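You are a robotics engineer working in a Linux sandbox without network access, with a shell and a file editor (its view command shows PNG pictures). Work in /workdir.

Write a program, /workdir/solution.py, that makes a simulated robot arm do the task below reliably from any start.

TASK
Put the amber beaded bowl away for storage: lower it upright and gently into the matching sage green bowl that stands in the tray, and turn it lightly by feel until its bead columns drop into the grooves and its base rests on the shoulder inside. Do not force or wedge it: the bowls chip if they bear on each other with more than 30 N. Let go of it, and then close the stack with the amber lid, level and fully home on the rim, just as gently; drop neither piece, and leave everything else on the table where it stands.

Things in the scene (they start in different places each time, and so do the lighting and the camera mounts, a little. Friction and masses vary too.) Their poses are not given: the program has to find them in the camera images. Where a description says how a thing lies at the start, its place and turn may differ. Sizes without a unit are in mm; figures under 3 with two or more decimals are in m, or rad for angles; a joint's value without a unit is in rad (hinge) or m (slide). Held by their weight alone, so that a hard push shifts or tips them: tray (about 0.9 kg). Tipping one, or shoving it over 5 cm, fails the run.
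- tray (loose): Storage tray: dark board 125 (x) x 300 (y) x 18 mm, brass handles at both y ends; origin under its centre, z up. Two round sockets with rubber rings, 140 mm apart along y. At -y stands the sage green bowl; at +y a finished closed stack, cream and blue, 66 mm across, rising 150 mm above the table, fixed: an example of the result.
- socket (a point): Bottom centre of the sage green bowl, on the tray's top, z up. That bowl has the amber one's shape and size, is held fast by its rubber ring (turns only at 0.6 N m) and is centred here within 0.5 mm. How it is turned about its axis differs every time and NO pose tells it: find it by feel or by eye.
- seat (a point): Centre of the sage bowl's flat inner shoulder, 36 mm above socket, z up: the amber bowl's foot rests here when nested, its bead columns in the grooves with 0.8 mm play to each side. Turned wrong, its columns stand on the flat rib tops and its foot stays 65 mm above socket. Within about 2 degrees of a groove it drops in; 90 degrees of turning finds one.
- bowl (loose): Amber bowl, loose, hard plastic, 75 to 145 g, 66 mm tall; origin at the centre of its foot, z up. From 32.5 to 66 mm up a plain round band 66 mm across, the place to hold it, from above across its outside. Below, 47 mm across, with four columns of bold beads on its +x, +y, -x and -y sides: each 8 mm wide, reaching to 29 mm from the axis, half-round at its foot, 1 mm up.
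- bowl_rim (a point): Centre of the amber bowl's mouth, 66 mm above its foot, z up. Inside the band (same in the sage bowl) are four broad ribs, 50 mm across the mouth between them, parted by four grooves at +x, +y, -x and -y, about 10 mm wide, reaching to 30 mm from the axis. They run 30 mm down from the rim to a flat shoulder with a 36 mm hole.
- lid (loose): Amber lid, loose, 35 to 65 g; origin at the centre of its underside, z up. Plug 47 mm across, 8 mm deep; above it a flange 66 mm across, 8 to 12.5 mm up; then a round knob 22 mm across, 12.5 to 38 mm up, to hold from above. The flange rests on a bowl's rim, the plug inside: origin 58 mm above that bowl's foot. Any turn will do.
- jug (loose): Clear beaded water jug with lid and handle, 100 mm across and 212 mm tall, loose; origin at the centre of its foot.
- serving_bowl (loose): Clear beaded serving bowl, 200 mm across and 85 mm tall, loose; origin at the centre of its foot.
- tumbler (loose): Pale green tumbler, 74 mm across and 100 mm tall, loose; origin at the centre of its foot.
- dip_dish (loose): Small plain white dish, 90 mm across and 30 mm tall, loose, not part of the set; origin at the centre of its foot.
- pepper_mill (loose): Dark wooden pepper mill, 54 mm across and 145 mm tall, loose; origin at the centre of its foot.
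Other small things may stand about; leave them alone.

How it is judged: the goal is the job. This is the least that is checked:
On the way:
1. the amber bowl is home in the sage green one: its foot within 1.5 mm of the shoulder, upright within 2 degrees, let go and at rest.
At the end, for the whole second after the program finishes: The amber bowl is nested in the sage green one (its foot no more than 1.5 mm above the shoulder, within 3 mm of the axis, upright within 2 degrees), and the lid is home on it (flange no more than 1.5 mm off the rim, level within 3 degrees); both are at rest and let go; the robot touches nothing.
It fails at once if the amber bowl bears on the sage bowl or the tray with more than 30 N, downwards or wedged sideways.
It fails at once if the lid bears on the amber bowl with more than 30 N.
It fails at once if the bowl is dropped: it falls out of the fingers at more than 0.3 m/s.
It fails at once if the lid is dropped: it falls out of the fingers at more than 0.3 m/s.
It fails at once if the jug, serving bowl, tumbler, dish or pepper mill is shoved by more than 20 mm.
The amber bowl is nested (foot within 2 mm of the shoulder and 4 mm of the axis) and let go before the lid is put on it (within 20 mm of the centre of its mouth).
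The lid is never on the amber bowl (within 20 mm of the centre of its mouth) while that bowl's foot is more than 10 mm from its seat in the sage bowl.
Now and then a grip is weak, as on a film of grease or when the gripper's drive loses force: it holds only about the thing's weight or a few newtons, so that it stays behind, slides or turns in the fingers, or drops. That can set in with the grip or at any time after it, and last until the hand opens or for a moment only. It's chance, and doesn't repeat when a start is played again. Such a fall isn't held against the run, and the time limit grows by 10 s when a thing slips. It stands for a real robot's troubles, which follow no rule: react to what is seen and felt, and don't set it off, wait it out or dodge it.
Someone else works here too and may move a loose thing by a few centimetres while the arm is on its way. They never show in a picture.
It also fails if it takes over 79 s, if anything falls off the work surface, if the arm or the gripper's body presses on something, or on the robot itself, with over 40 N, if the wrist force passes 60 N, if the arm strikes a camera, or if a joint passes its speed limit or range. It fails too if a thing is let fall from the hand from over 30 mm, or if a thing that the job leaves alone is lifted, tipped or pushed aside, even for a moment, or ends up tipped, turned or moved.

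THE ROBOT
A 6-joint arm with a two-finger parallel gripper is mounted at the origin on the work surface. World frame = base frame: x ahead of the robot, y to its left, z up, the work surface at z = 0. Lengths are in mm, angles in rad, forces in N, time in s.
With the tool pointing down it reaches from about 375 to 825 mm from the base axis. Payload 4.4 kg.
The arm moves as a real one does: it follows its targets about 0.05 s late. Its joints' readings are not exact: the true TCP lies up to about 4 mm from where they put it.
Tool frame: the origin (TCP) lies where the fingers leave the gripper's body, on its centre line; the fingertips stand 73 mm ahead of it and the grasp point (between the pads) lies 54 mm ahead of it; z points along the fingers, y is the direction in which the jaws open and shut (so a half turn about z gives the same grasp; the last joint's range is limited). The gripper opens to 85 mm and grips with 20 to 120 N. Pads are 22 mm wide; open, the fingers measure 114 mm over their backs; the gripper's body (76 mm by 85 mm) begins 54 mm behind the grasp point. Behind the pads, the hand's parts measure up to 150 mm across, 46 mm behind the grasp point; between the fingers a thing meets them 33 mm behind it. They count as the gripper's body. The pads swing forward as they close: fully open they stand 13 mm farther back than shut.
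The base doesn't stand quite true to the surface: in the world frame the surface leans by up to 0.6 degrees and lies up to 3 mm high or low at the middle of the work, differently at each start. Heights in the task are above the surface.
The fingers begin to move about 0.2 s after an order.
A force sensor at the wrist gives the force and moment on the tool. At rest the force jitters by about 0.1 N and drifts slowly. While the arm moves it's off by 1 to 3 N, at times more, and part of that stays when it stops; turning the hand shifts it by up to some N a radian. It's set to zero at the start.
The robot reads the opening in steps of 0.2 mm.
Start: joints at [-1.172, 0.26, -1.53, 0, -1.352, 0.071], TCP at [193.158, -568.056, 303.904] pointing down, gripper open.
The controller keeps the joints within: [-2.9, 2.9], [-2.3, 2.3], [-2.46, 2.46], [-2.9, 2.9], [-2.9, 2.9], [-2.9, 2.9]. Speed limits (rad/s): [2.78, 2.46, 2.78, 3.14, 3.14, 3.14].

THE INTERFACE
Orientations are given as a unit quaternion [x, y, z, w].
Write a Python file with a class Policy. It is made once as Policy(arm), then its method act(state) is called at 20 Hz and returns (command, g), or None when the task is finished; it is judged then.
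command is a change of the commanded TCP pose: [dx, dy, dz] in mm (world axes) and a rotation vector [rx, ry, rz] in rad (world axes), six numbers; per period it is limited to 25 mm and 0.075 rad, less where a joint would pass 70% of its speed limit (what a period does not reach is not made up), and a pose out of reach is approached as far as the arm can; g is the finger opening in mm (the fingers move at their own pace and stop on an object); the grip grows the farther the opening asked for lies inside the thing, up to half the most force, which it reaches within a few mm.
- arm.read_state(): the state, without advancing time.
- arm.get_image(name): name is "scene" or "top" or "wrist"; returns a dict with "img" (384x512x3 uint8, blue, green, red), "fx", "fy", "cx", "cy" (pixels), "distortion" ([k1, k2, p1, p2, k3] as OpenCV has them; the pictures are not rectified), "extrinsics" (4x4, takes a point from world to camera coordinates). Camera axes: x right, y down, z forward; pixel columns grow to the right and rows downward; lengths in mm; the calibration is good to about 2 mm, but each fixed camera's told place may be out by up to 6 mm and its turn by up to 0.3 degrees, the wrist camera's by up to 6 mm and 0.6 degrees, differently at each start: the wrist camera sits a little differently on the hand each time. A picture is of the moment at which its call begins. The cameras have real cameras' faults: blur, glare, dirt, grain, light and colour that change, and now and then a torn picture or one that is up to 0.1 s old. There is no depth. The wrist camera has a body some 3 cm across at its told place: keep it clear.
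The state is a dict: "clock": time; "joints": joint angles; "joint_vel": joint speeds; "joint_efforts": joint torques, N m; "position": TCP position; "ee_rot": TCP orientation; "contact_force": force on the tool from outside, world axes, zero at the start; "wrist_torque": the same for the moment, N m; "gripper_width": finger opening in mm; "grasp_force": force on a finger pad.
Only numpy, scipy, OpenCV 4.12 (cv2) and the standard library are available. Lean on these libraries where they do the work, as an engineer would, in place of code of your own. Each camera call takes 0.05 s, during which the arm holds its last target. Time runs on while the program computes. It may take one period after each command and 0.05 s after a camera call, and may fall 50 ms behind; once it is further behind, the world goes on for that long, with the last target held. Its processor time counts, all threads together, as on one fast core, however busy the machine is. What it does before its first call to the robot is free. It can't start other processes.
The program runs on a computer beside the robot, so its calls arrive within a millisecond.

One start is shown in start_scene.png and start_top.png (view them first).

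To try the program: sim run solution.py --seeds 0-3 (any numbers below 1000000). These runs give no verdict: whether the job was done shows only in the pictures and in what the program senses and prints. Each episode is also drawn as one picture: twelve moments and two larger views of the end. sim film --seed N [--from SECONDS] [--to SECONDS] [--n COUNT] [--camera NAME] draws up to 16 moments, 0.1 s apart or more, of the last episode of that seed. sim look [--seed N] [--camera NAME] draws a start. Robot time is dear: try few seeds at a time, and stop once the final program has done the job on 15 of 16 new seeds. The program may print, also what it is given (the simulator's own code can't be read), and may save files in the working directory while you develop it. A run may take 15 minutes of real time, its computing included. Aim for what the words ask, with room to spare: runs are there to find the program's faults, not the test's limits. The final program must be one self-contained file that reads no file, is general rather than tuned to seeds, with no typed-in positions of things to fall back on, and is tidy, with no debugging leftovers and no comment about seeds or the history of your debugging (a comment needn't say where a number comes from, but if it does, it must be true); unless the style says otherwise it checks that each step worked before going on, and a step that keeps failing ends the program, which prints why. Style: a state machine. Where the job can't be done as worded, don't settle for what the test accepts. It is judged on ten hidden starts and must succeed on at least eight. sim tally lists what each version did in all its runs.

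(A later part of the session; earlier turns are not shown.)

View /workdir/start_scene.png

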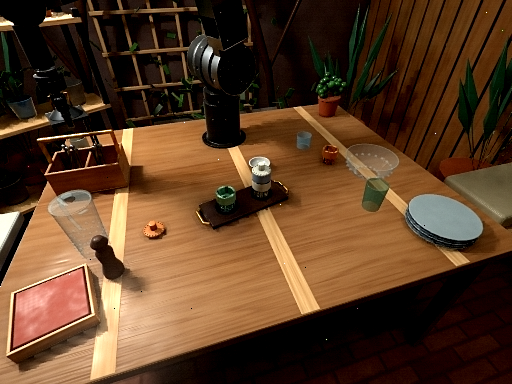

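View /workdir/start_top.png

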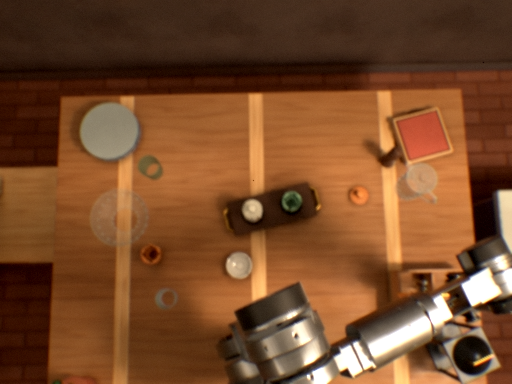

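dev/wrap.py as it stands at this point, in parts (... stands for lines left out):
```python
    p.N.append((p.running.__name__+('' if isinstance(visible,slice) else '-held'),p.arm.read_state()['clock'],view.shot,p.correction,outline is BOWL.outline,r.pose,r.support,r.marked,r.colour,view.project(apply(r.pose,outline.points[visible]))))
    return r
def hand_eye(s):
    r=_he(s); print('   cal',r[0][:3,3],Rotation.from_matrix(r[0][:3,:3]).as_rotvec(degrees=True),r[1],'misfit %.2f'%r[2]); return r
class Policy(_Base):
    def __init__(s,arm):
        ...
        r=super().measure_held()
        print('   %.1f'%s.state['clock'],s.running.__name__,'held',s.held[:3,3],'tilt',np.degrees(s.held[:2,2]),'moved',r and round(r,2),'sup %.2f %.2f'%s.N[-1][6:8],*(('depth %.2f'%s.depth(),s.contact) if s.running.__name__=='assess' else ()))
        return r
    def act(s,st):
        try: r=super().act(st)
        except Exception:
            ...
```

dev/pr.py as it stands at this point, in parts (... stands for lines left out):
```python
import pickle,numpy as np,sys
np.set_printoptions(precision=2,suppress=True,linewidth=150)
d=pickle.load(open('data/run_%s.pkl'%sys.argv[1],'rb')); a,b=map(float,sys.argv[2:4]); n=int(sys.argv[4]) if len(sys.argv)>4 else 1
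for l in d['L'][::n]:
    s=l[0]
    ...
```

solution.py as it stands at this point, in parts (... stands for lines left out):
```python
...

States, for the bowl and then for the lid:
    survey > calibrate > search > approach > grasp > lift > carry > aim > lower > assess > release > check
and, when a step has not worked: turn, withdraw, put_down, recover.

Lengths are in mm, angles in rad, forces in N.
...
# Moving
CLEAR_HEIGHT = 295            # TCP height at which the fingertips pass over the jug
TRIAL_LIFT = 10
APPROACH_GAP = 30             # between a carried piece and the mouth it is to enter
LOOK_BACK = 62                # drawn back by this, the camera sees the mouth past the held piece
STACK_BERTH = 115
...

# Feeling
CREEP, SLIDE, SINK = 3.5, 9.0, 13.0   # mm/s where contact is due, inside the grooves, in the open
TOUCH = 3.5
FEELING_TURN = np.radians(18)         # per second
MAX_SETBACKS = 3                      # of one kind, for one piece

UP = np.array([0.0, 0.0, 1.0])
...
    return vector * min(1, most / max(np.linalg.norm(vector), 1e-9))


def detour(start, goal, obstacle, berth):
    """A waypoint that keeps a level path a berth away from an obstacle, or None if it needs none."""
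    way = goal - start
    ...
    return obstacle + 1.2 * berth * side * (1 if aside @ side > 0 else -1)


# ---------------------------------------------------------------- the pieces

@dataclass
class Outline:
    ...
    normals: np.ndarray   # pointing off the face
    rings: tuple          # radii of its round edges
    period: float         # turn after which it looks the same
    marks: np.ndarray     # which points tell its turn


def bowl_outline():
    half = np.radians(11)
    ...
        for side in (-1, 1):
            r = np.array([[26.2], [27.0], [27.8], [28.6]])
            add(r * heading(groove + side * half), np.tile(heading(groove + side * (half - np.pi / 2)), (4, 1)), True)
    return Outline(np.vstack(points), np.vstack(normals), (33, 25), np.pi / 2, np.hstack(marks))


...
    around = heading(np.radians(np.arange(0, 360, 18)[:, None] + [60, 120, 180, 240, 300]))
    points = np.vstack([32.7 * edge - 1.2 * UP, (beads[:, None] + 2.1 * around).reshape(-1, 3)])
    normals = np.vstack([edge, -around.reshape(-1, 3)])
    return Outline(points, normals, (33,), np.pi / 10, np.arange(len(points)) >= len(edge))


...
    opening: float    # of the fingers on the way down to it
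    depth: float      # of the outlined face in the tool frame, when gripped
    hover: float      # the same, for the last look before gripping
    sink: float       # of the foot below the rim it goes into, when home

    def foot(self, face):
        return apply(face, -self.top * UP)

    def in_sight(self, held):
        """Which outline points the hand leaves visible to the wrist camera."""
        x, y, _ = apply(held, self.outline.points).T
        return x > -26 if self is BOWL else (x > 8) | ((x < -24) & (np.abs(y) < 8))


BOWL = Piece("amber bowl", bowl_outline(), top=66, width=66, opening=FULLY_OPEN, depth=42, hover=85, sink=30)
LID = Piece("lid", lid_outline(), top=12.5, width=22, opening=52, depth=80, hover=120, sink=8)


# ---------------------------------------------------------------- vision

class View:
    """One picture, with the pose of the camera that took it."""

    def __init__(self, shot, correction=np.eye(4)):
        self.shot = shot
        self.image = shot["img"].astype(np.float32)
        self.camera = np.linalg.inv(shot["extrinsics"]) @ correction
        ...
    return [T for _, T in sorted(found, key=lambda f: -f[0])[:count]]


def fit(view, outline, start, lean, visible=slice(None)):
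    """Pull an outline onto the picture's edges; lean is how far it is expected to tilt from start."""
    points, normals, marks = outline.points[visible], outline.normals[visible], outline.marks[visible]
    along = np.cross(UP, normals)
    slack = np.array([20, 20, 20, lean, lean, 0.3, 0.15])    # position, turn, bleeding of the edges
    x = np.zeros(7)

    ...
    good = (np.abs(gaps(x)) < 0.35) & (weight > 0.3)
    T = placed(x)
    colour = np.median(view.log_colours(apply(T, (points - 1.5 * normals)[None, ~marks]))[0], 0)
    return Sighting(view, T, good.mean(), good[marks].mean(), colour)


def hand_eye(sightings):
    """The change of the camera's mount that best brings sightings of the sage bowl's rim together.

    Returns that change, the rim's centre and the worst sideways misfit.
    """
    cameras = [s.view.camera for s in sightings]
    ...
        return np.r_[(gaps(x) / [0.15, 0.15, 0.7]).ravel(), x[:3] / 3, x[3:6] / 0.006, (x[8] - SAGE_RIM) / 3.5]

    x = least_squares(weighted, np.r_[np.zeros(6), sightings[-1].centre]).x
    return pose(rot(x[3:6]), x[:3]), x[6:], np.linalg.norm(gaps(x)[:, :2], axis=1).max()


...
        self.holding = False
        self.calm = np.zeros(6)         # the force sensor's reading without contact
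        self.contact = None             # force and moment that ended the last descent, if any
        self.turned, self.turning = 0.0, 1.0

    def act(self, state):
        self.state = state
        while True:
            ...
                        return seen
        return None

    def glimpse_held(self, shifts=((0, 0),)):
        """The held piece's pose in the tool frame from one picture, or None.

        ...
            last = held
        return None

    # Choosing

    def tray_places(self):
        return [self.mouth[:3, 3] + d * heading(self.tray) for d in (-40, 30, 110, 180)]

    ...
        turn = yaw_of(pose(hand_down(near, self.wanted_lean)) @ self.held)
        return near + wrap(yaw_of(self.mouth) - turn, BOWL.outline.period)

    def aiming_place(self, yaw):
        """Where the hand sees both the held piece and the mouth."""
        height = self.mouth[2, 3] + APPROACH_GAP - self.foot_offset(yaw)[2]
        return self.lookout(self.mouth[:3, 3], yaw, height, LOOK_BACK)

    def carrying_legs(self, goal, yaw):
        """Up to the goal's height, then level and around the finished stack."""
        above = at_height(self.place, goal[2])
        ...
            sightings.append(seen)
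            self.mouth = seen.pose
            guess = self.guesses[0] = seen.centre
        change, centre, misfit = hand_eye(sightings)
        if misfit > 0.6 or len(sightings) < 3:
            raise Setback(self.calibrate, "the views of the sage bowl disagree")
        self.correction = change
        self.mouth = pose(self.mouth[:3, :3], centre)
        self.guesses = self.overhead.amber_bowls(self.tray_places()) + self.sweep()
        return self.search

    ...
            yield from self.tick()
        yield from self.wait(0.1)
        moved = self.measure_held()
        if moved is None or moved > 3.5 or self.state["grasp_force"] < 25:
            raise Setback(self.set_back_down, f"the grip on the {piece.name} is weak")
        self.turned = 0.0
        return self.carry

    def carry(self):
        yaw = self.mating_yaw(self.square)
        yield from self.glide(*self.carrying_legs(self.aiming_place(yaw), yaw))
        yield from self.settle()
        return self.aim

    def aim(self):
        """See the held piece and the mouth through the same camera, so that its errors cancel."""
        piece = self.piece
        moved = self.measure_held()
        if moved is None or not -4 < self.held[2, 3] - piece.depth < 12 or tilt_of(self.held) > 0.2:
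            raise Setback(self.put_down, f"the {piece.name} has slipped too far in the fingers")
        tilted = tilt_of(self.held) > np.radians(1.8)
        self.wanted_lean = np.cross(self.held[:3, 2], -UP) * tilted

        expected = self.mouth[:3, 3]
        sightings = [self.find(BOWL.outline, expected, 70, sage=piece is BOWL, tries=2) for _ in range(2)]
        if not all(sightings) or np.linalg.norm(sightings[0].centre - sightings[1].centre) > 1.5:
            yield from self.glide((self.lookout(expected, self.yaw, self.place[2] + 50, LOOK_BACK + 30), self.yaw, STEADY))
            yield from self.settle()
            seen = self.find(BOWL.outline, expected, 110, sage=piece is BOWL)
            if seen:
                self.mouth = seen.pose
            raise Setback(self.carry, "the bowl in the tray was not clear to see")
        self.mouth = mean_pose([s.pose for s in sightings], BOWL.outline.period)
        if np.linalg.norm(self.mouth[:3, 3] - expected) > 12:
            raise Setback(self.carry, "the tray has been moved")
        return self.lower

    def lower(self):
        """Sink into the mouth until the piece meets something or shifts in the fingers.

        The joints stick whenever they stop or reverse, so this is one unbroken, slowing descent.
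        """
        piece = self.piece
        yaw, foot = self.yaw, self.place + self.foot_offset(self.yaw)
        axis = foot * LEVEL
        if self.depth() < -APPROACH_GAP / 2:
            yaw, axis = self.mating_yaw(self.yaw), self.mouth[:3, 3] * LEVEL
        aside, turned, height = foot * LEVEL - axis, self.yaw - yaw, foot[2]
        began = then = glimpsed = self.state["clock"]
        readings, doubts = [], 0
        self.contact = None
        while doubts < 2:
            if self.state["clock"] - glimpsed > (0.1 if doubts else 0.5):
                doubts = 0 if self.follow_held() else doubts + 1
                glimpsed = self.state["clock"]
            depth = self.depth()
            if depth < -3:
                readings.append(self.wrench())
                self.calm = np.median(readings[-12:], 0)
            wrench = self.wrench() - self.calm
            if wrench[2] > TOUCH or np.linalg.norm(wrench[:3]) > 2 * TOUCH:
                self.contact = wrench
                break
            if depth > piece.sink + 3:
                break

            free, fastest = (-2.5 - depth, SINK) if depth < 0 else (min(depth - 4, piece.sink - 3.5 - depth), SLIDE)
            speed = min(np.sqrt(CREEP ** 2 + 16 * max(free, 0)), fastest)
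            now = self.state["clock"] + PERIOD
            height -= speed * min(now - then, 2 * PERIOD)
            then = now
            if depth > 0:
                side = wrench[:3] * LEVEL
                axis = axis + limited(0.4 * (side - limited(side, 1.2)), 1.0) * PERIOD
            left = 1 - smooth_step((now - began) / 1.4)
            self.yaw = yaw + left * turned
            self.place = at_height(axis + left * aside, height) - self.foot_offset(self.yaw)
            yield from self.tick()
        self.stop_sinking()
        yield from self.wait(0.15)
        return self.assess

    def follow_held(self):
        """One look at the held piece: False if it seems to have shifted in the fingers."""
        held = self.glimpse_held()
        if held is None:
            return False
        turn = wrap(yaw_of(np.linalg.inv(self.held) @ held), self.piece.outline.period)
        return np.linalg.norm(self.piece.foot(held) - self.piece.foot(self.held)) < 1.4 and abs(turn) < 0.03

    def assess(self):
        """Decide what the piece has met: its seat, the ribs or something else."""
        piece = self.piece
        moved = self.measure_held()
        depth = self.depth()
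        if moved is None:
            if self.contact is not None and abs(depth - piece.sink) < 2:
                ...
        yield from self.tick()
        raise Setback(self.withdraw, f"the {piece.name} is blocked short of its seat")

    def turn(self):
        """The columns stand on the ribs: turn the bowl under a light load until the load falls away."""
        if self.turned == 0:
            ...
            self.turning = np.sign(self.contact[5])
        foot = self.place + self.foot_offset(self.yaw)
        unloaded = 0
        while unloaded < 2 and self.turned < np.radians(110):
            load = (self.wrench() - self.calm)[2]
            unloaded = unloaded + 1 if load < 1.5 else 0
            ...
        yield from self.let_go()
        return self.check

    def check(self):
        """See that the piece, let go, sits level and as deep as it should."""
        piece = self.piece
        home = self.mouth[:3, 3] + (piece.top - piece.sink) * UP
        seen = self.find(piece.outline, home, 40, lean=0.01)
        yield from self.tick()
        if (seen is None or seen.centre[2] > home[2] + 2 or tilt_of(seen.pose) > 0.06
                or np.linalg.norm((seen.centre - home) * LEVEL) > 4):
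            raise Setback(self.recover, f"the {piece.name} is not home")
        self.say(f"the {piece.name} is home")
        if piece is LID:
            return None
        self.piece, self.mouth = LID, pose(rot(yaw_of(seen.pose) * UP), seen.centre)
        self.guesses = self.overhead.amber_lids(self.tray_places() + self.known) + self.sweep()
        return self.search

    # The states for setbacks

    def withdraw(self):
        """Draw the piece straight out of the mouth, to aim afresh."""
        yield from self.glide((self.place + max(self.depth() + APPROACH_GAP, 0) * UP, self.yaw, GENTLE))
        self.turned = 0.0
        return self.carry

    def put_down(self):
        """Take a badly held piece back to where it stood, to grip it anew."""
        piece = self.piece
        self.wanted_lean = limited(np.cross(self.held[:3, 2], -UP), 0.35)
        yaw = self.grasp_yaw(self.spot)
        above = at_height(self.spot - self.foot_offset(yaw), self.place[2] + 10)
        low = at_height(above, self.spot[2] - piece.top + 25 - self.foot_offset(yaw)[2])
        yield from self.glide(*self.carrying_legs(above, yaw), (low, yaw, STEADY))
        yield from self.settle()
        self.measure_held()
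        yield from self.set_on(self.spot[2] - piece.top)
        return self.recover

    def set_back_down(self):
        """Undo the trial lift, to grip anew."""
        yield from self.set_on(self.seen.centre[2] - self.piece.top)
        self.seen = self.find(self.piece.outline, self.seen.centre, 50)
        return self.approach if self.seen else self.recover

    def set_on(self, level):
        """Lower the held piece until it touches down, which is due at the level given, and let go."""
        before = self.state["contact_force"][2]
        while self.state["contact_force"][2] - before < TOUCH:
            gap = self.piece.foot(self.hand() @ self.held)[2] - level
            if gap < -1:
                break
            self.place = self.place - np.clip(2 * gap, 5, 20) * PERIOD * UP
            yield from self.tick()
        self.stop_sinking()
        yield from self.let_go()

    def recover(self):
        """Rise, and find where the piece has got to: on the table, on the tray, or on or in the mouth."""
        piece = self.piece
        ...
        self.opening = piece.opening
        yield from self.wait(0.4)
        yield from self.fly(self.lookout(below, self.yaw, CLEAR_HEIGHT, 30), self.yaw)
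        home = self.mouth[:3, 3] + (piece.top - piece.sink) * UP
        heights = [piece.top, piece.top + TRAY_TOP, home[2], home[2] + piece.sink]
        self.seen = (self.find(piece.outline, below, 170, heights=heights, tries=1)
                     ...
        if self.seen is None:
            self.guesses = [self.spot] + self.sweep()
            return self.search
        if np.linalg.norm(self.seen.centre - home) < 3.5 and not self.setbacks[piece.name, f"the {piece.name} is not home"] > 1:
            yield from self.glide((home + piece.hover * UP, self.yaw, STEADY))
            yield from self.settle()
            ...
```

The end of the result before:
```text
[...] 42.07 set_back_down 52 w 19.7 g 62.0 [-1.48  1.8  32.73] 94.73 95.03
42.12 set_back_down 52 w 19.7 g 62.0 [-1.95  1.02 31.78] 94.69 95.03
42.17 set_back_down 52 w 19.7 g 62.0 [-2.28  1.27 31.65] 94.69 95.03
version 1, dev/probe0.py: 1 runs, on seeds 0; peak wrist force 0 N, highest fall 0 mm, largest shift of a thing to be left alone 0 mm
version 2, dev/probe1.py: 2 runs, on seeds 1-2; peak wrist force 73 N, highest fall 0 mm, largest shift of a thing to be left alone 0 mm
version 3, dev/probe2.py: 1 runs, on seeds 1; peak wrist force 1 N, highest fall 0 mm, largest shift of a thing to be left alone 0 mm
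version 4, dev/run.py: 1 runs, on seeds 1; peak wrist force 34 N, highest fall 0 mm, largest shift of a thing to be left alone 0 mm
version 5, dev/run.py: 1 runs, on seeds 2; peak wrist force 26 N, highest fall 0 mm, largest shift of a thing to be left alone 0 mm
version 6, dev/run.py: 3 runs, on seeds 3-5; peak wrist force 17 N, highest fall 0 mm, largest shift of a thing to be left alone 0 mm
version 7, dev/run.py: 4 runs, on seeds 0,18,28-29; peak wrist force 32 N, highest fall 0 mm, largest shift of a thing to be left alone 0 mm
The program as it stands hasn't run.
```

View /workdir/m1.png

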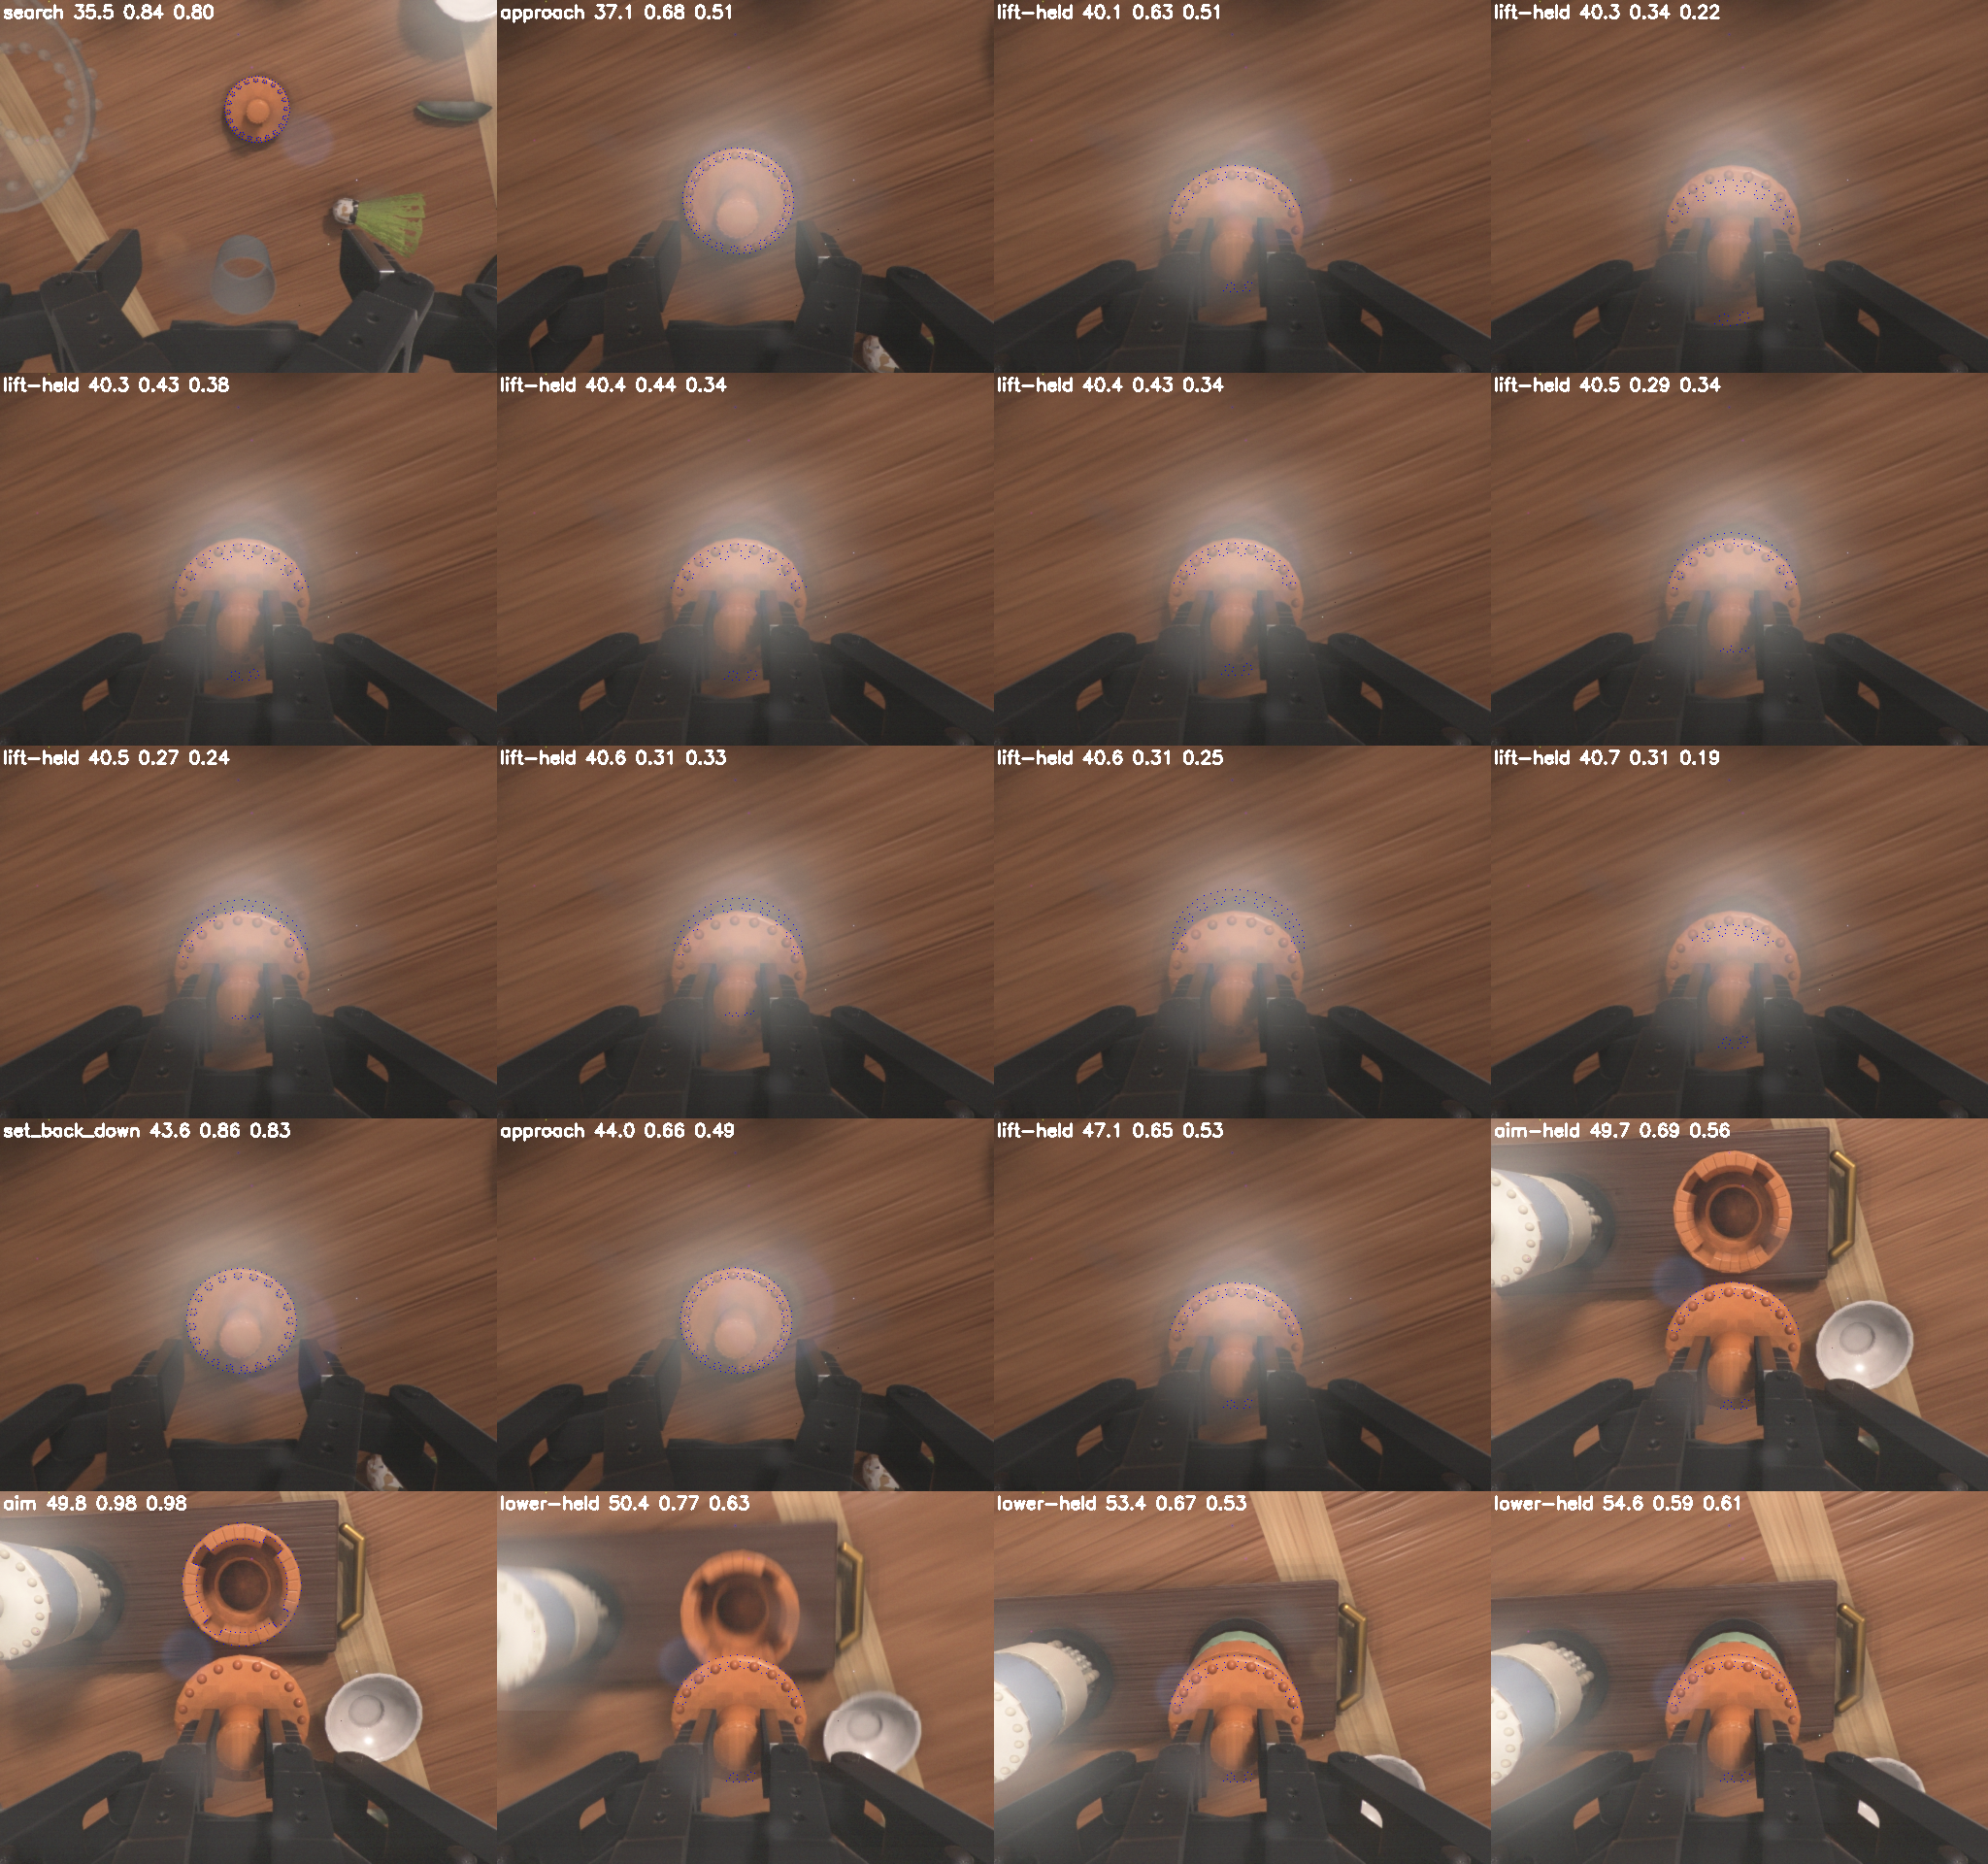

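```bash
cd /workdir; cp solution.py dev/v7.py; python3 - <<'E'
s=open('solution.py').read()
def rep(a,b):
    global s
    assert s.count(a)==1,(s.count(a),a); s=s.replace(a,b)
def between(a,b,new):
    global s
    i=s.index(a); j=s.index(b,i); s=s[:i]+new+s[j:]
rep("and, when a step has not worked: turn, withdraw, put_down, recover.","and, when a step has not worked: turn, withdraw, relocate, set_back_down, put_down, recover.")
rep("APPROACH_GAP = 30 ","APPROACH_GAP = 26 ")
rep("TOUCH = 3.5\n","TOUCH = 3.5\nFIRM_GRIP = 25\n")
rep('''    marks: np.ndarray     # which points tell its turn
''','''    marks: np.ndarray     # which points tell its turn
    beaded: bool          # its marks are beads, told from the gaps between them only by being darker
''')
rep("np.pi / 2, np.hstack(marks))","np.pi / 2, np.hstack(marks), False)")
rep("np.arange(len(points)) >= len(edge))","np.arange(len(points)) >= len(edge), True)")
rep('''# ---------------------------------------------------------------- the pieces
''','''def unhidden(points, eye, discs):
    """Which points an eye above them sees past level discs (height, radius) on the z axis."""
    clear = np.ones(len(points), bool)
    for height, radius in discs:
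        crossing = eye + (points - eye) * ((height - eye[2]) / (points[:, 2:] - eye[2]))
        clear &= np.hypot(crossing[:, 0], crossing[:, 1]) > radius + 1.5
    return clear


# ---------------------------------------------------------------- the pieces
''')
between("    sink: float ","# ---------------------------------------------------------------- vision",'''    sink: float       # of the foot below the rim it goes into, when home
    bulk: tuple       # discs (height from the face, radius) that make up its silhouette

    def foot(self, face):
        return apply(face, -self.top * UP)

    def in_sight(self, held, eye):
        """Which outline points of the held piece the wrist camera, at eye in the tool frame, can see."""
        x, y, _ = apply(held, self.outline.points).T
        if self is BOWL:
            return x > -26
        past_knob = unhidden(self.outline.points, apply(np.linalg.inv(held), eye), [(25.5, 11)])
        return (x > 8) | ((np.abs(y) < 8) & past_knob)


BOWL = Piece("amber bowl", bowl_outline(), top=66, width=66, opening=FULLY_OPEN, depth=42, hover=85, sink=30,
             bulk=((0, 33), (-33.5, 33), (-62, 29)))
LID = Piece("lid", lid_outline(), top=12.5, width=22, opening=52, depth=80, hover=120, sink=8,
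            bulk=((0, 33), (-4.5, 33), (-12.5, 23.5)))


''')
rep('''def fit(view, outline, start, lean, visible=slice(None)):
    """Pull an outline onto the picture's edges; lean is how far it is expected to tilt from start."""
''','''def onto_beads(view, outline, start, visible):
    """Turn a pose about its axis so that the outline's beads lie on dark spots."""
    beads = (outline.points + 1.2 * outline.normals)[visible][outline.marks[visible]]
    turns = [start @ pose(rot(a * UP)) for a in np.linspace(-0.5, 0.5, 19) * outline.period]
    return turns[view.log_colours(np.array([apply(T, beads) for T in turns]))[..., 1].mean(1).argmin()]


def fit(view, outline, start, lean, visible=slice(None), rise=20.0):
    """Pull an outline onto the picture's edges; lean and rise are how far it may tilt and rise from start."""
    if outline.beaded:
        start = onto_beads(view, outline, start, visible)
''')
rep("np.array([20, 20, 20, lean","np.array([20, 20, rise, lean")
rep("good[marks].mean(), colour)","good[marks].mean() if marks.any() else 0.0, colour)")
rep('''    Returns that change, the rim's centre and the worst sideways misfit.''','''    Returns that change, the rim's pose and the worst sideways misfit.''')
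rep('''    return pose(rot(x[3:6]), x[:3]), x[6:], np.linalg.norm(gaps(x)[:, :2], axis=1).max()''','''    change = pose(rot(x[3:6]), x[:3])
    rim = mean_pose([s.view.camera @ change @ s.view.to_camera @ s.pose for s in sightings], BOWL.outline.period)
    return change, pose(rot(yaw_of(rim) * UP), x[6:]), np.linalg.norm(gaps(x)[:, :2], axis=1).max()''')
rep("change, centre, misfit = hand_eye","change, rim, misfit = hand_eye")
rep('''        self.correction = change
        self.mouth = pose(self.mouth[:3, :3], centre)
''','''        self.correction, self.mouth = change, rim
''')
between("    def glimpse_held(","    # Choosing",'''    def hand_in(self, view):
        """The hand's pose at the moment of a wrist picture."""
        return np.linalg.inv(self.mount @ view.shot["extrinsics"])

    def fit_held(self, view, start, lean):
        """A sighting of the held piece, sought from a pose in the tool frame, and the pose found in that frame."""
        hand = self.hand_in(view)
        visible = self.piece.in_sight(start, (self.mount @ self.correction)[:3, 3])
        seen = fit(view, self.piece.outline, hand @ start, lean, visible)
        return seen, np.linalg.inv(hand) @ seen.pose

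    def foot_shift(self, one, other):
        return np.linalg.norm(self.piece.foot(one) - self.piece.foot(other))

    def still_held(self, view):
        """The held pose in a picture, if that is much as it was, or else None."""
        seen, held = self.fit_held(view, self.held, 0.01)
        turn = wrap(yaw_of(np.linalg.inv(self.held) @ held), self.piece.outline.period)
        same = self.foot_shift(held, self.held) < 1.7 and (abs(turn) < 0.035 or self.piece is LID)
        return held if same and seen.support > 0.5 else None

    def refind_held(self, view):
        """The held pose in a picture, after a slide along the fingers or a swing about the pads, or None."""
        seen, held = self.fit_held(view, self.held, 0.05)
        if seen.support < 0.75:
            pads = pose(p=(0, 0, 58))
            starts = [pads @ pose(rot([0, swing, 0])) @ np.linalg.inv(pads) @ pose(p=slide * UP) @ self.held
                      for slide in range(-8, 21, 4) for swing in (-0.24, -0.12, 0, 0.12, 0.24)]
            fits = [(seen, held)] + [self.fit_held(view, start, 0.1) for start in starts]
            seen, held = self.fit_held(view, max(fits, key=lambda f: f[0].support)[1], 0.05)
        return held if seen.convincing else None

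    def measure_held(self):
        """Update the held pose from two pictures that agree. Returns how far the foot has moved, or None."""
        before, last = self.held, None
        for attempt in range(6):
            view = self.wrist_view()
            held = self.still_held(view)
            if held is not None and last is not None:
                self.held = mean_pose([last, held], self.piece.outline.period)
                return self.foot_shift(self.held, before)
            if held is None and attempt % 2 == 1:
                held = self.refind_held(view)
                self.held = self.held if held is None else held
            last = held
        self.held = before
        return None

    def mouth_in_place(self):
        """Whether the arc of the mouth's rim that shows past the held piece lies where it was seen before."""
        for _ in range(3):
            view = self.wrist_view()
            to_piece = np.linalg.inv(self.hand_in(view) @ self.held)
            visible = unhidden(apply(to_piece @ self.mouth, BOWL.outline.points),
                               apply(to_piece, view.camera[:3, 3]), self.piece.bulk)
            if visible.sum() >= 12:
                seen = fit(view, BOWL.outline, self.mouth, 0.001, visible, rise=0.2)
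                if seen.support > 0.65 and np.linalg.norm(seen.centre - self.mouth[:3, 3]) < 1:
                    return True
        return False

''')
between("    def aiming_place(","    def carrying_legs",'''    def above_mouth(self, yaw):
        """The hand's place at which the held piece's foot is a little above the mouth."""
        return self.mouth[:3, 3] + APPROACH_GAP * UP - self.foot_offset(yaw)

''')
rep('self.state["grasp_force"] < 25:','self.state["grasp_force"] < FIRM_GRIP:')
rep('''        self.turned = 0.0
        return self.carry

    def carry(self):''','''        self.turned, self.relocated = 0.0, False
        return self.carry

    def carry(self):''')
rep("        self.turned, self.turning = 0.0, 1.0\n","        self.turned, self.turning = 0.0, 1.0\n        self.relocated = False          # the whole mouth has been seen with this piece in hand\n")
between("    def carry(self):","    def turn(self):",'''    def carry(self):
        yaw = self.mating_yaw(self.square if np.linalg.norm((self.place - self.mouth[:3, 3]) * LEVEL) > 80 else self.yaw)
        yield from self.glide(*self.carrying_legs(self.above_mouth(yaw), yaw))
        yield from self.settle()
        return self.aim

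    def aim(self):
        """See how the piece now sits in the fingers, and that the tray has not been moved."""
        piece = self.piece
        moved = self.measure_held()
        if moved is None or self.held[2, 3] < piece.depth - 5 or tilt_of(self.held) > 0.25:
            raise Setback(self.put_down, f"the {piece.name} has slipped too far in the fingers")
        tilted = tilt_of(self.held) > np.radians(1.8)
        self.wanted_lean = np.cross(self.held[:3, 2], -UP) * tilted
        if moved > 4:
            raise Setback(self.carry, f"the {piece.name} has slipped on the way")
        if not self.relocated and not self.mouth_in_place():
            raise Setback(self.relocate, "the tray may have been moved")
        yield from self.tick()
        return self.lower

    def lower(self):
        """Sink into the mouth until the piece meets something or shifts in the fingers.

        The joints stick whenever they stop or reverse, so this is one unbroken, slowing descent.
        """
        piece = self.piece
        yaw, foot = self.yaw, self.place + self.foot_offset(self.yaw)
        axis = foot * LEVEL
        if self.depth() < -APPROACH_GAP / 2:
            yaw, axis = self.mating_yaw(self.yaw), self.mouth[:3, 3] * LEVEL
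        aside, turned, height = foot * LEVEL - axis, self.yaw - yaw, foot[2]
        began = then = glimpsed = self.state["clock"]
        readings, doubts = [], 0
        self.contact = None
        while doubts < 2:
            wary = doubts or self.state["grasp_force"] < FIRM_GRIP
            if self.state["clock"] - glimpsed > (0.09 if wary else 0.45):
                doubts = doubts + 1 if self.still_held(self.wrist_view()) is None else 0
                glimpsed = self.state["clock"]
            depth = self.depth()
            if depth < -3:
                readings.append(self.wrench())
                self.calm = np.median(readings[-12:], 0)
            wrench = self.wrench() - self.calm
            if wrench[2] > TOUCH or np.linalg.norm(wrench[:3]) > 2 * TOUCH:
                self.contact = wrench
                break
            if depth > piece.sink + 3:
                break

            if depth < 0:
                speed = sinking_speed(-2.5 - depth, SINK)
            else:
                speed = sinking_speed(min(depth - 4, piece.sink - 3.5 - depth), SLIDE)
                side = wrench[:3] * LEVEL
                axis = axis + limited(0.4 * (side - limited(side, 1.2)), 1.0) * PERIOD     # give way to side forces
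            now = self.state["clock"] + PERIOD
            height -= speed * min(now - then, 2 * PERIOD)
            then = now
            left = 1 - smooth_step((now - began) / 0.5)
            self.yaw = yaw + left * turned
            self.place = at_height(axis + left * aside, height) - self.foot_offset(self.yaw)
            yield from self.tick()
        self.stop_sinking()
        yield from self.wait(0.15)
        return self.assess

    def assess(self):
        """Decide what the piece has met: its seat, the ribs or something else."""
        piece = self.piece
        moved = self.measure_held()
        depth, touching = self.depth(), self.contact is not None
        yield from self.tick()
        if depth > piece.sink - (2 if touching else 0.5):
            return self.release
        if moved is None:
            raise Setback(self.withdraw, f"cannot make out the {piece.name} in the fingers")
        if not touching and depth > 4:
            raise Setback(self.lower, f"the {piece.name} has slid in the fingers on its way in")
        if not touching or moved > 1.7:
            raise Setback(self.withdraw, f"the {piece.name} has shifted in the fingers")
        if piece is BOWL and -1 < depth < 7 and self.turned < LONGEST_TURN:
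            return self.turn
        raise Setback(self.withdraw, f"the {piece.name} is blocked short of its seat")

''')
rep("while unloaded < 2 and self.turned < np.radians(110):","while unloaded < 2 and self.turned < LONGEST_TURN:")
rep("MAX_SETBACKS = 3 ","LONGEST_TURN = np.radians(100)\nMAX_SETBACKS = 3 ")
rep('''def detour(''','''def sinking_speed(room, fastest):
    """A speed from which the hand slows smoothly to a creep within the room left."""
    return min(np.sqrt(CREEP ** 2 + 16 * max(room, 0)), fastest)


def detour(''')
between("    def check(self):","    def put_down(self):",'''    def check(self):
        """See that the piece, let go, sits level and as deep as it should."""
        piece = self.piece
        home = self.home()
        for _ in range(3):
            self.seen = self.find(piece.outline, home, 40, lean=0.01)
            yield from self.tick()
            if self.seen is None:
                raise Setback(self.recover, f"the {piece.name} is not to be seen in its place")
            off = self.seen.centre - home
            if off[2] < 2 and np.linalg.norm(off * LEVEL) < 4 and tilt_of(self.seen.pose) < 0.05:
                break
        else:
            raise Setback(self.approach, f"the {piece.name} is not home")
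        self.say(f"the {piece.name} is home")
        if piece is LID:
            return None
        self.piece, self.mouth = LID, pose(rot(yaw_of(self.seen.pose) * UP), at_height(self.seen.centre, home[2]))
        self.guesses = self.overhead.amber_lids(self.tray_places() + self.known) + self.sweep()
        return self.search

    # The states for setbacks

    def withdraw(self):
        """Draw the piece straight out of the mouth, to aim afresh."""
        yield from self.glide((self.place + max(self.depth() + APPROACH_GAP, 0) * UP, self.yaw, GENTLE))
        self.turned = 0.0
        return self.carry if self.contact is None else self.relocate

    def relocate(self):
        """Draw back until the whole mouth shows past the held piece, and measure it anew."""
        sage = self.piece is BOWL
        for rise, back in ((0, LOOK_BACK), (50, LOOK_BACK + 45), (0, LOOK_BACK)):
            expected = self.mouth[:3, 3]
            place = self.lookout(expected, self.yaw, self.above_mouth(self.yaw)[2] + rise, back)
            yield from self.glide((place, self.yaw, STEADY))
            yield from self.settle()
            sightings = [self.find(BOWL.outline, expected, 90, sage, tries=1) for _ in range(3)]
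            poses = [seen.pose for seen in sightings if seen]
            if poses:
                rim = mean_pose(poses, BOWL.outline.period)
                self.mouth = pose(rot(yaw_of(rim) * UP), at_height(rim[:3, 3], expected[2]))
                if rise == 0 and len(poses) > 1 and min(seen.support for seen in sightings if seen) > 0.7:
                    self.relocated = True
                    return self.carry
        raise Setback(self.relocate, "the bowl in the tray is not clear to see")

''')
between("    def set_on(self","    def recover(self):",'''    def set_on(self, level):
        """Lower the held piece until it touches, or all but touches, the level given, and let go."""
        before = self.state["contact_force"][2]
        while self.state["contact_force"][2] - before < TOUCH:
            gap = self.piece.foot(self.hand() @ self.held)[2] - level
            if gap < 0.7:
                break
            self.place = self.place - sinking_speed(gap - 3, SINK) * PERIOD * UP
            yield from self.tick()
        self.stop_sinking()
        yield from self.let_go()

''')
rep('''        home = self.mouth[:3, 3] + (piece.top - piece.sink) * UP
        heights''','''        home = self.home()
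        heights''')
rep(''' < 3.5 and not self.setbacks[piece.name, f"the {piece.name} is not home"] > 1:''',''' < 4:''')
rep('''    def tray_places(self):''','''    def home(self):
        """Where the piece's top face belongs."""
        return self.mouth[:3, 3] + (self.piece.top - self.piece.sink) * UP

    def tray_places(self):''')
open('solution.py','w').write(s)
w=open('dev/wrap.py').read()
w=w.replace("visible=slice(None)):\n    r=_fit(view,outline,start,lean,visible)","visible=slice(None),rise=20.):\n    r=_fit(view,outline,start,lean,visible,rise)").replace("r[1],'misfit","r[1][:3,3],'misfit")
w=w.replace("    def act(s,st):","""    def mouth_in_place(s):
        r=super().mouth_in_place(); n=s.N[-1]; print('   arc',r,n[5][:3,3]-s.mouth[:3,3],'%.2f'%n[6],len(n[9])); return r
    def act(s,st):""")
open('dev/wrap.py','w').write(w)
E
cat > dev/t7.py <<'E'
# offline: lid phase on seed 28 frames, and the rim-arc check on saved descents
import sys,pickle,time,glob; sys.path.insert(0,'.')
from solution import *
np.set_printoptions(precision=2,suppress=True,linewidth=170)
for k in range(2,9):
    d=pickle.load(open('data/run_%s.pkl'%k,'rb'))
    st,w=d['shots'][0][1:]; mount=np.linalg.inv(pose(Rotation.from_quat(st['ee_rot']).as_matrix(),st['position']))@np.linalg.inv(w['extrinsics'])
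    lids=[];done=set()
    for tag,t,shot,corr,isb,P,sup,mk,col,tg in d['N']:
        v=View(shot,corr); hand=np.linalg.inv(mount@shot['extrinsics'])
        if tag=='aim': mouth=P
        if not isb and sup>.6 and (tag,int(t)) not in done and 'lower' not in tag:
            done.add((tag,int(t)))
            s=fit(v,LID.outline,P,.01,LID.in_sight(np.linalg.inv(hand)@P,(mount@corr)[:3,3]) if 'held' in tag else slice(None)); lids.append('%.2f>%.2f'%(sup,s.support))
        pc=BOWL if isb else LID
        if tag=='lower-held' and np.linalg.norm((pc.foot(P)-mouth[:3,3])[:2])<4 and isb not in done:
            done.add(isb); tp=np.linalg.inv(P); out=[]
            for sh in ([0,0],[2,0],[0,2],[-15,5],[20,0],[0,25],[8,0],[-8,0],[-3,0],[5,0]):
                m=mouth.copy(); m[:2,3]+=sh
                vis=unhidden(apply(tp@m,BOWL.outline.points),apply(tp,v.camera[:3,3]),pc.bulk)
                if vis.sum()<12: out.append('few%d'%vis.sum()); continue
                s=fit(v,BOWL.outline,m,.001,vis,.2); out.append('%d %.2f %s'%(vis.sum(),s.support,(s.centre-m[:3,3])[:2].round(1)))
            print(k,pc.name,'gap %.0f'%(pc.foot(P)[2]-mouth[2,3]),' | '.join(out))
    print('  ',lids)
E
OMP_NUM_THREADS=1 python3 dev/t7.py
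```

```text
2 amber bowl gap 14 46 0.67 [ 0.2 -0.2] | 50 0.70 [-1.8 -0.2] | 37 0.62 [ 0.2 -2.3] | few0 | 73 0.21 [ 0.4 -0.1] | 14 0.21 [-2.1 -2. ] | 57 0.37 [ 0.2 -0. ] | 21 0.29 [-0.1  0.1] | 30 0.40 [-0.   0.4] | 55 0.29 [-0.2 -0. ]
2 lid gap 13 24 0.38 [-0.2 -0.5] | 30 0.47 [ 1.  -0.3] | 22 0.45 [ 0.1 -2.7] | few0 | 73 0.40 [-0.5 -0.8] | 58 0.16 [0.1 1.4] | 48 0.40 [1.4 1. ] | few0 | 14 0.50 [-0.3 -2.6] | 41 0.49 [-0.8  0.4]
   ['0.82>0.82', '0.90>0.93', '0.84>0.86', '0.88>0.85', '0.84>0.85', '0.82>0.82']
3 amber bowl gap 14 43 0.56 [0.1 0.2] | 48 0.42 [-0.6 -0.3] | 41 0.54 [ 0.1 -1.9] | few0 | 74 0.35 [-1.1 -0.6] | 45 0.22 [0.3 0.8] | 59 0.39 [1.4 0.4] | few9 | 22 0.32 [-0.1 -1.8] | 55 0.33 [0.  0.4]
3 lid gap 14 17 0.53 [ 3.9 -0.4] | 27 0.37 [-0.7 -0.5] | 17 0.53 [ 1.8 -2.5] | few0 | 70 0.37 [ 0.3 -0.5] | 61 0.26 [0.4 0.5] | 55 0.44 [ 0.4 -0.3] | few0 | few11 | 47 0.40 [-1.2  0.3]
   ['0.85>0.87', '0.89>0.89', '0.90>0.90', '0.84>0.83', '0.84>0.83', '0.80>0.81']
4 amber bowl gap 15 40 0.68 [-0.2 -0. ] | 49 0.65 [-2.2 -0. ] | 45 0.67 [-0.2 -2. ] | 22 0.23 [0.4 0.4] | 72 0.22 [-0.2  0. ] | 77 0.16 [-0.4  0.1] | 60 0.33 [0.2 0.4] | 17 0.59 [-0.3 -2.4] | 29 0.28 [0.2 0.7] | 55 0.24 [-0.5  1.2]
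4 lid gap 14 24 0.46 [ 0.3 -0.1] | 40 0.40 [-0.7 -0.6] | 28 0.61 [ 0.  -2.1] | few0 | 72 0.24 [-1.6 -0.7] | 70 0.30 [0.1 0.4] | 57 0.35 [ 0.6 -1.1] | few0 | 14 0.21 [ 2.7 -0.3] | 51 0.41 [-0.8  0.8]
   ['0.87>0.87', '0.81>0.82', '0.94>0.93', '0.76>0.76', '0.78>0.76', '0.71>0.71', '0.76>0.76']
5 amber bowl gap 15 42 0.43 [-0.2 -0.2] | 48 0.46 [-1.6 -0.1] | 43 0.51 [-0.  -2.2] | few0 | 84 0.43 [-0.2 -0.2] | 64 0.33 [ 0.1 -0.5] | 63 0.24 [ 0.4 -0.2] | 15 0.27 [-1.2 -2.4] | 30 0.47 [ 3.1 -0. ] | 58 0.21 [-0.6 -0. ]
5 lid gap 13 25 0.56 [-0.3  0.2] | 40 0.53 [-1.  -0.6] | 25 0.48 [-0.8  1.2] | few0 | 77 0.40 [-0.5 -0.6] | 60 0.25 [ 0.1 -0.6] | 56 0.38 [0.  0.9] | few0 | 17 0.47 [-0.6 -0.5] | 51 0.57 [-0.9  0.3]
   ['0.91>0.91', '0.85>0.86', '0.79>0.82', '0.87>0.88', '0.88>0.89', '0.79>0.82', '0.81>0.85', '0.84>0.82', '0.86>0.86']
6 amber bowl gap 6 20 0.90 [0.2 0.1] | 24 0.88 [-1.8  0. ] | 16 0.81 [ 0.2 -1.9] | few0 | 67 0.16 [-0.3  0.4] | 14 0.36 [-0.2 -0.8] | 50 0.38 [1.  0.3] | few7 | 14 0.14 [ 0.9 -1.9] | 37 0.35 [-1.1 -1.3]
6 lid gap 13 27 0.52 [ 1.  -0.6] | 40 0.65 [-1.  -0.6] | 24 0.58 [ 0.9 -2.4] | few0 | 72 0.32 [-0.5 -0.7] | 59 0.17 [ 0.7 -0.9] | 58 0.31 [-0.6 -0.8] | few2 | 17 0.41 [-1.5  0.3] | 52 0.38 [ 0.2 -0.5]
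   ['0.81>0.81', '0.86>0.83', '0.81>0.82', '0.83>0.81', '0.83>0.84', '0.80>0.79']
7 amber bowl gap 10 21 0.00 [-0.5  0. ] | 29 0.79 [-2.   0.2] | 24 0.83 [ 0.  -1.8] | few0 | 70 0.50 [-0.8 -0.5] | 58 0.55 [ 0.9 -0.3] | 56 0.50 [ 0.3 -0.4] | few0 | 14 0.50 [-0.8  0. ] | 50 0.54 [ 0.7 -0.2]
7 lid gap 14 28 0.54 [0.3 0.1] | 43 0.51 [-0.2 -0.8] | 28 0.57 [ 0.1 -1.5] | few0 | 73 0.47 [-1.1 -0. ] | 62 0.53 [ 0.  -0.3] | 58 0.55 [ 0.  -0.5] | few0 | 16 0.56 [ 0.3 -1.8] | 52 0.50 [-0.3  0.6]
   ['0.76>0.77', '0.82>0.83', '0.84>0.85', '0.73>0.77', '0.81>0.85', '0.76>0.77']
8 amber bowl gap 13 29 0.93 [-0.1  0.1] | 40 0.95 [-1.9  0. ] | 30 0.93 [-0.1 -1.9] | few0 | 73 0.53 [-0.7  0.1] | 57 0.40 [-1.1  0.6] | 57 0.40 [-0.1 -0.6] | few0 | 19 0.37 [ 0.4 -2.2] | 52 0.37 [-0.9 -0.8]
8 lid gap 11 few4 | few11 | few0 | few10 | 64 0.38 [-0.1  0.7] | 56 0.43 [-0.1  0. ] | 30 0.47 [-0.9  0.6] | few0 | few0 | 19 0.63 [ 0.1 -1. ]
   ['0.84>0.84', '0.68>0.90', '0.63>0.83', '0.86>0.86', '0.66>0.87', '0.65>0.78', '0.69>0.78', '0.60>0.74', '0.70>0.79', '0.61>0.67', '0.76>0.77']
```

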